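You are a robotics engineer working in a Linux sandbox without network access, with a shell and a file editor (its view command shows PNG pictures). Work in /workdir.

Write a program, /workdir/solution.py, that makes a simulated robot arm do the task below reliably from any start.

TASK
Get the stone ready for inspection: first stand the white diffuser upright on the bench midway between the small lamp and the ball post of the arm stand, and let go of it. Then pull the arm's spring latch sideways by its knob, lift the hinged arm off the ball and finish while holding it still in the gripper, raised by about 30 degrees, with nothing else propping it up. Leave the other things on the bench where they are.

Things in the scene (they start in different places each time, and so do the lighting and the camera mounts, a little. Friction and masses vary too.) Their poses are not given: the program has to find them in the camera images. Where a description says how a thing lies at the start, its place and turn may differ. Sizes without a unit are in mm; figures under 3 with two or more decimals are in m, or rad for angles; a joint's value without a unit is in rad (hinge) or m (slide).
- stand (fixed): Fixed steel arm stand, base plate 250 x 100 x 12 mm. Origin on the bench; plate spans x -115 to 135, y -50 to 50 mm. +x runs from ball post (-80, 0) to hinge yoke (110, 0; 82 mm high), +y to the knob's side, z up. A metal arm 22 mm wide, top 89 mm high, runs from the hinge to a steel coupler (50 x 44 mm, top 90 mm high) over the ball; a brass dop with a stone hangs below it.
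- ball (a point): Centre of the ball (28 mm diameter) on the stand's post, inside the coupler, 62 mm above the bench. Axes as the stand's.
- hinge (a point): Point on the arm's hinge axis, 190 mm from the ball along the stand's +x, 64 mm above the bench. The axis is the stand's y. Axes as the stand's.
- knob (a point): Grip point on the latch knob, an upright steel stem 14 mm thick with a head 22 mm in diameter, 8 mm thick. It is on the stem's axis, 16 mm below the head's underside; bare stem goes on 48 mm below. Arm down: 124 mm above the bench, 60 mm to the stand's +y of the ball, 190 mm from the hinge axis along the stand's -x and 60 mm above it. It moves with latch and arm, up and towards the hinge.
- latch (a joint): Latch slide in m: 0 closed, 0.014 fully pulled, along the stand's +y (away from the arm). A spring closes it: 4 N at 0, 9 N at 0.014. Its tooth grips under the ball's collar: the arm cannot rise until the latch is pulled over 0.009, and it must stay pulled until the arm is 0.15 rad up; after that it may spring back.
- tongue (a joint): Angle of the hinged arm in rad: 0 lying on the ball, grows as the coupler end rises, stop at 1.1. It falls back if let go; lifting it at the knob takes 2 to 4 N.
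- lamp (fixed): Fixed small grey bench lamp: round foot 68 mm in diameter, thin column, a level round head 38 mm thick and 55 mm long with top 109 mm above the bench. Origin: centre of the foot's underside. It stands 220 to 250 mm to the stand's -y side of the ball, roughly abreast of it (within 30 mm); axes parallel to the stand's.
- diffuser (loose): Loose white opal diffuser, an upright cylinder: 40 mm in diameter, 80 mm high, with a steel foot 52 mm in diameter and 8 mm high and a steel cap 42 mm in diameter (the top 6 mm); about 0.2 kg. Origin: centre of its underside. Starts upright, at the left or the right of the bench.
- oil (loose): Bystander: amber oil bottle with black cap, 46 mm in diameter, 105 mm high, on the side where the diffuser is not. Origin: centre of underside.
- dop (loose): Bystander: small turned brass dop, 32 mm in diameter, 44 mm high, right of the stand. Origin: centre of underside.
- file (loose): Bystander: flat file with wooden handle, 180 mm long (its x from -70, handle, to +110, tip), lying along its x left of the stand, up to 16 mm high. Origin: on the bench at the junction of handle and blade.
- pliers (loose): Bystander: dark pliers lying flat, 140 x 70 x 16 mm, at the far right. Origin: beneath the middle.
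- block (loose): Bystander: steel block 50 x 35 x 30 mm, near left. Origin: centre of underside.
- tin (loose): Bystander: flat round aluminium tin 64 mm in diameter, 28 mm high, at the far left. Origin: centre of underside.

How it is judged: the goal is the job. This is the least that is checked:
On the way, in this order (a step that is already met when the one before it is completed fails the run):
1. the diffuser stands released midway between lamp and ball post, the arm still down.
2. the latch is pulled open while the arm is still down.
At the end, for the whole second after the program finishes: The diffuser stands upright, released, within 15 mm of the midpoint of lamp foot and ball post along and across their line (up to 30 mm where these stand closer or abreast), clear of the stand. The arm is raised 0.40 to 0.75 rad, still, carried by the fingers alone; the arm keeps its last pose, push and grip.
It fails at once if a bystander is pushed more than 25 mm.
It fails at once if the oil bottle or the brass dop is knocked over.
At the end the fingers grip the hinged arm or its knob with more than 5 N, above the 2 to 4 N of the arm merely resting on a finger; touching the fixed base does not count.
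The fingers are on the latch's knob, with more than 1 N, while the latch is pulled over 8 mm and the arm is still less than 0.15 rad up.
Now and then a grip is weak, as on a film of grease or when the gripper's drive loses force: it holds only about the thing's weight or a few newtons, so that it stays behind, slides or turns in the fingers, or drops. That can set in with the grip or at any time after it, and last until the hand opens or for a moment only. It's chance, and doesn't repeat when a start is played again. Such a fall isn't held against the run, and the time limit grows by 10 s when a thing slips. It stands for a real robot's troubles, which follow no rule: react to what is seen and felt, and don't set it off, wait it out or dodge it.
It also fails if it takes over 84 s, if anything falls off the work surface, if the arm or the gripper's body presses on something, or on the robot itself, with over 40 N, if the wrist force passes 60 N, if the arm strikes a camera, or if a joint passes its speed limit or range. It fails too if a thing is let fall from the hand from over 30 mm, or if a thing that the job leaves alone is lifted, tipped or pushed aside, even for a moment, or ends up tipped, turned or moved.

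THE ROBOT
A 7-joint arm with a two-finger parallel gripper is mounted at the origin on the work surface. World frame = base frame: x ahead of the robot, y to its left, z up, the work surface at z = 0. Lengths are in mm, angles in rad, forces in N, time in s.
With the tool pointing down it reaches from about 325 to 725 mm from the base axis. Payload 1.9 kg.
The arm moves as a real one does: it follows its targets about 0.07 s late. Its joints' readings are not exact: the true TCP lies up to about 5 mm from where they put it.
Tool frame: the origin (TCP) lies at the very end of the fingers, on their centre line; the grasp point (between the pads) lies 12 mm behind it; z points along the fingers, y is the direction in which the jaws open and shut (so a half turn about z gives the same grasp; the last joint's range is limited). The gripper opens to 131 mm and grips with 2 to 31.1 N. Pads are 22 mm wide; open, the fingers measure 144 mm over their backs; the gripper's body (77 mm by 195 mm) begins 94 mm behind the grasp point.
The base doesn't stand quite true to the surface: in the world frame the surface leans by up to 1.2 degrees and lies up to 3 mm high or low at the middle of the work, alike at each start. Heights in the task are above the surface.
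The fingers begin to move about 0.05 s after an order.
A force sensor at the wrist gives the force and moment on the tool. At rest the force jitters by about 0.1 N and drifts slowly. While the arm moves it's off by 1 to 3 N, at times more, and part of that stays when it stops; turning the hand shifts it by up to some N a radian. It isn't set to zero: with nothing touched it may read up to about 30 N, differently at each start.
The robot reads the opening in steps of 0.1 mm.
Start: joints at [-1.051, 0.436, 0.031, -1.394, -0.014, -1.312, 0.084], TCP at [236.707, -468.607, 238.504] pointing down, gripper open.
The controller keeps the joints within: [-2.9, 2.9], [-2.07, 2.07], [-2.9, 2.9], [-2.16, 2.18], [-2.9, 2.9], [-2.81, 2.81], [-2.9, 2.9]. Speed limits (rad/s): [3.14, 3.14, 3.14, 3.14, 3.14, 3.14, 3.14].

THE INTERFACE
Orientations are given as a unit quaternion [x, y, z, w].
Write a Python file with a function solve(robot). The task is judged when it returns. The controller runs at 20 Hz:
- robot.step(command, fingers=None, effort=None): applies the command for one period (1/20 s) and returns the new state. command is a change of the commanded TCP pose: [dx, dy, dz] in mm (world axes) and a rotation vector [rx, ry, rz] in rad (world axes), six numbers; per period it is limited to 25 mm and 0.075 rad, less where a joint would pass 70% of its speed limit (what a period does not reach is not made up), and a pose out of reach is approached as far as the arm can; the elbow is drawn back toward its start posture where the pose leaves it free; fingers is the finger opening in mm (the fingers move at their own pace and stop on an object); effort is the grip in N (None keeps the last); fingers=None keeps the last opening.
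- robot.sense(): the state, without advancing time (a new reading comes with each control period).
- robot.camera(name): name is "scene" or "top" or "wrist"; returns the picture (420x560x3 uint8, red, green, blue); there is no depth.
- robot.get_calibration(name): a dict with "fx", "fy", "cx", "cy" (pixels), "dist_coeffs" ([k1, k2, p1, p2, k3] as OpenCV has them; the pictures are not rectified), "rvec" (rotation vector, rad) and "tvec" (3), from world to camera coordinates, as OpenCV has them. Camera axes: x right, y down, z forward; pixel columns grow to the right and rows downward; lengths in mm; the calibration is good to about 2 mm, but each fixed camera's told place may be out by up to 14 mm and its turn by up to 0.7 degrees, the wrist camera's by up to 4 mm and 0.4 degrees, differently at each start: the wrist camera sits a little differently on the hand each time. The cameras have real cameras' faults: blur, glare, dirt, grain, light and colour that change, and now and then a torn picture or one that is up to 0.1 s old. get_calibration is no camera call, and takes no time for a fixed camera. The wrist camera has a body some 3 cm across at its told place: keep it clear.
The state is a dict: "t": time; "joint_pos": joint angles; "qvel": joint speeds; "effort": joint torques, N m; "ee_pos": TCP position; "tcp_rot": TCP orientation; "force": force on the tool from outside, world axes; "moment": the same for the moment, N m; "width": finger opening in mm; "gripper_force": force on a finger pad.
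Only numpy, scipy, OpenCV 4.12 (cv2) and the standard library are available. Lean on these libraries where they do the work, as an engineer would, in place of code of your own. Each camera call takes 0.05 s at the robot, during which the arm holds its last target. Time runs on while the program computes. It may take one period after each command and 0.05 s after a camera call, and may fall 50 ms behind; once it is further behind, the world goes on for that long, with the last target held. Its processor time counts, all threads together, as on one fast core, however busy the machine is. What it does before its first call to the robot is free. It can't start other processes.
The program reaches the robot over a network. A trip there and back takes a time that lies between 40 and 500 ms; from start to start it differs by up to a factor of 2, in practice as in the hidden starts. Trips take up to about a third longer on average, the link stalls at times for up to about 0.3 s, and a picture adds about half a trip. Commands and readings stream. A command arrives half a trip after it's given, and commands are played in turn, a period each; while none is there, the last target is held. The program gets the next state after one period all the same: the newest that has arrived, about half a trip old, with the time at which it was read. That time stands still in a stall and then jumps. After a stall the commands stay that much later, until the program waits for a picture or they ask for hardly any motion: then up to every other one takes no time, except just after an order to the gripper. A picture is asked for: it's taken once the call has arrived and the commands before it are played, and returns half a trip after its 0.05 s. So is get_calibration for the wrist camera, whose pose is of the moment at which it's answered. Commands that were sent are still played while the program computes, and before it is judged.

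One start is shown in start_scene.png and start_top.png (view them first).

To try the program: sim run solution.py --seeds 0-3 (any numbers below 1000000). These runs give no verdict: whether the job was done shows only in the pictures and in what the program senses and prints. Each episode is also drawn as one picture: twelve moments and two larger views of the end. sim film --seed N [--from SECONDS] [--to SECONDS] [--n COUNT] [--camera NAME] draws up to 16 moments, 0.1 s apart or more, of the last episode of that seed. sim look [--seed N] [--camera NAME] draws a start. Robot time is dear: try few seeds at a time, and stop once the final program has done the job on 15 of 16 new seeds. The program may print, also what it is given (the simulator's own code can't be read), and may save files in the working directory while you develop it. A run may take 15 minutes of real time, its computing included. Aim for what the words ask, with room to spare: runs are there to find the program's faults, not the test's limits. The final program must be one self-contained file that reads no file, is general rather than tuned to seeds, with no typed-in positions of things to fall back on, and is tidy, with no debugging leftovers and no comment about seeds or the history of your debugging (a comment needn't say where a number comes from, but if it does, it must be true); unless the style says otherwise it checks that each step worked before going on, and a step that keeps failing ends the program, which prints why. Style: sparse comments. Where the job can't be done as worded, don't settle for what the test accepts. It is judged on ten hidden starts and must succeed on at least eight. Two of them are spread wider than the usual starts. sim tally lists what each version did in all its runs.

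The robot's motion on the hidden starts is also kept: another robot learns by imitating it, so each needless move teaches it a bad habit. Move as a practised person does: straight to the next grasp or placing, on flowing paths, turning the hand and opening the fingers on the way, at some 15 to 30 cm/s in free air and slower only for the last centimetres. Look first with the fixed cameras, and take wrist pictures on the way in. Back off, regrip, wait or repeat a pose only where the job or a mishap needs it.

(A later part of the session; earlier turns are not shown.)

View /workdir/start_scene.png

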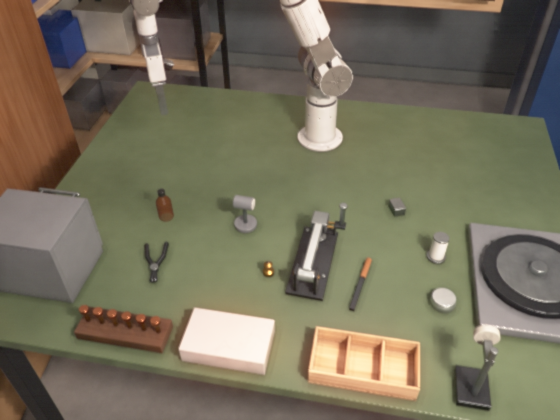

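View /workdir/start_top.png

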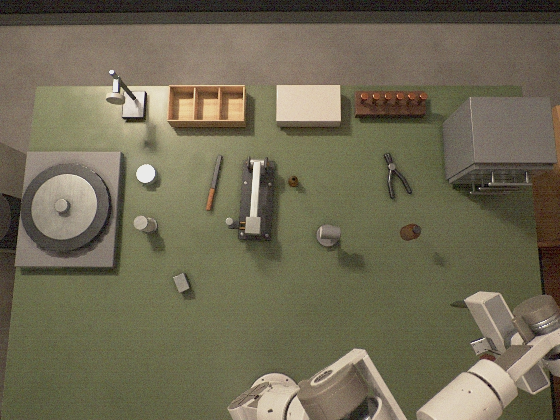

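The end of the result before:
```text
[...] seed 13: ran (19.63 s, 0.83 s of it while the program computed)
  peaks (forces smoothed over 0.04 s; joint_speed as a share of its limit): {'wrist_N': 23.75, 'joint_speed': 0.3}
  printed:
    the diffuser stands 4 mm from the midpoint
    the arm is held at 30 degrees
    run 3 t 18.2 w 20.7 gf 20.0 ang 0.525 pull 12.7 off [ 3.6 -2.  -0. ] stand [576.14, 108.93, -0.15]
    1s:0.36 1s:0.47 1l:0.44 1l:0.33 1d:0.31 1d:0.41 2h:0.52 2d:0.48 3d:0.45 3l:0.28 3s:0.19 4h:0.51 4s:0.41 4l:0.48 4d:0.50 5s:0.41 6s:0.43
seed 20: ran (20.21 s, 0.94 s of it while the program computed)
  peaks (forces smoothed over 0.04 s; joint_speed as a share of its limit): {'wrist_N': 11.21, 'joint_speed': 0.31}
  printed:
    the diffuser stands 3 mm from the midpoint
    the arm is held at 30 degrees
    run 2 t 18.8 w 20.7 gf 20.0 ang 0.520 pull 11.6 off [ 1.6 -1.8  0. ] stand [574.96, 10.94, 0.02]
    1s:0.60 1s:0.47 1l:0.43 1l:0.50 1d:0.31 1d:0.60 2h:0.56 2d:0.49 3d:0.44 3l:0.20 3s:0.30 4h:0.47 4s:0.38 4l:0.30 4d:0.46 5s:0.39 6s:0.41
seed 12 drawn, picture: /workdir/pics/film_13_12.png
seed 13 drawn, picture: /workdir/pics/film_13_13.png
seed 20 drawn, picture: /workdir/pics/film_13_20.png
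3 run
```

```bash
cd /workdir; python3 show.py 1 >/dev/null; cp m.png z.png; python3 show.py 3
```

View /workdir/m.png

View /workdir/z.png

```text
1 stand 0.36 [587.4 114.3  -0.2   0.    0.    0.    0. ] [-0.041 -0.002 -0.001  0.     0.     0.     0.     0.     0.   ] [0. 0. 0.]
1 stand 0.47 [583.3 111.7  -0.1   0.    0.    0.    0. ] [-0.194 -0.004 -0.005  0.     0.     0.    -0.     0.002  0.   ] [0. 0. 0.]
1 lamp 0.44 [583.9 109.6  -0.1 445.9 -93.7   0.    0. ] [-0.395 -0.006 -0.007  0.     0.     0.    -0.     0.002  0.   ] [0. 0. 0.]
1 lamp 0.33 [582.4 108.4  -0.1 446.2 -95.9   0.    0. ] [-0.326 -0.006 -0.012  0.     0.     0.     0.     0.     0.   ] [0. 0. 0.]
1 diffuser 0.31 [582.5 109.3  -0.1 446.3 -95.  401.4 417.7] [-0.387 -0.006 -0.012  0.     0.     0.     0.     0.    -0.   ] [0. 0. 0.]
1 diffuser 0.41 [581.2 109.1  -0.1 445.4 -95.3 399.8 418.8] [-0.351 -0.008 -0.012  0.     0.     0.    -0.    -0.     0.   ] [0. 0. 0.]
2 hand 0.52 [581.2 109.1  -0.1 445.4 -95.3 399.8 418.8] [-0.351 -0.008 -0.012  0.     0.     0.    -0.    -0.     0.   ] [-0.4 -1.9  1.8]
2 diffuser 0.48 [577.1 107.4  -0.1 441.4 -97.3 392.8 416.2] [-0.988 -0.009 -0.012  3.212  1.298  3.308 -0.     0.    -0.001] [-0.4 -2.   1.8]
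3 diffuser 0.45 [577.3 106.6  -0.1 441.6 -97.9 469.8  10.6] [-0.563 -0.007 -0.016  2.849  1.751 -1.129 -0.    -0.001 27.085] [-0.5 -2.   1.8]
3 lamp 0.28 [577.4 106.7  -0.1 441.8 -98.  469.7  10.7] [-0.866 -0.007 -0.014  2.948  1.837  1.649 -0.    -0.    28.877] [-0.4 -2.   1.8]
3 stand 0.19 [577.8 106.6  -0.1 442.2 -98.4 469.4  10.9] [-1.029 -0.007 -0.014  2.753  1.947  2.463 -0.    -0.002 29.519] [-0.4 -2.   1.8]
4 hand 0.51 [577.8 106.6  -0.1 442.2 -98.4 470.4  10. ] [-1.035 -0.007 -0.014  2.764  1.923  2.472 -0.    -0.002  0.   ] [-0.3 -2.   1.8]
4 stand 0.41 [577.  107.4  -0.1 442.1 -98.5 470.4  10. ] [-1.011 -0.006 -0.014  3.193  1.489  3.012  0.    -0.001  0.   ] [-0.4 -2.1  1.8]
4 lamp 0.48 [576.7 108.5  -0.1 442.3 -99.9 470.4  10. ] [-1.086 -0.007 -0.013  3.064  2.236  2.919  0.    -0.005  0.   ] [-0.4 -2.1  1.8]
4 diffuser 0.5 [575.9 109.1  -0.1 441.1 -99.7 472.4   8.4] [-1.12  -0.007 -0.014  2.483  2.972  3.842  0.    -0.002 -0.01 ] [-0.4 -2.1  1.8]
5 stand 0.41 [576.1 108.9  -0.1 440.7 -99.7 472.4   8.5] [-1.121 -0.005 -0.013  3.206  3.739  3.683  0.524 12.147 -0.011] [-0.4 -1.9  1.8]
6 stand 0.43 [576.1 108.9  -0.1 440.6 -99.8 472.3   8.4] [-1.13  -0.005 -0.013  3.778  4.039  3.96   0.525 12.669 -0.01 ] [-0.4 -1.8  1.8]
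```

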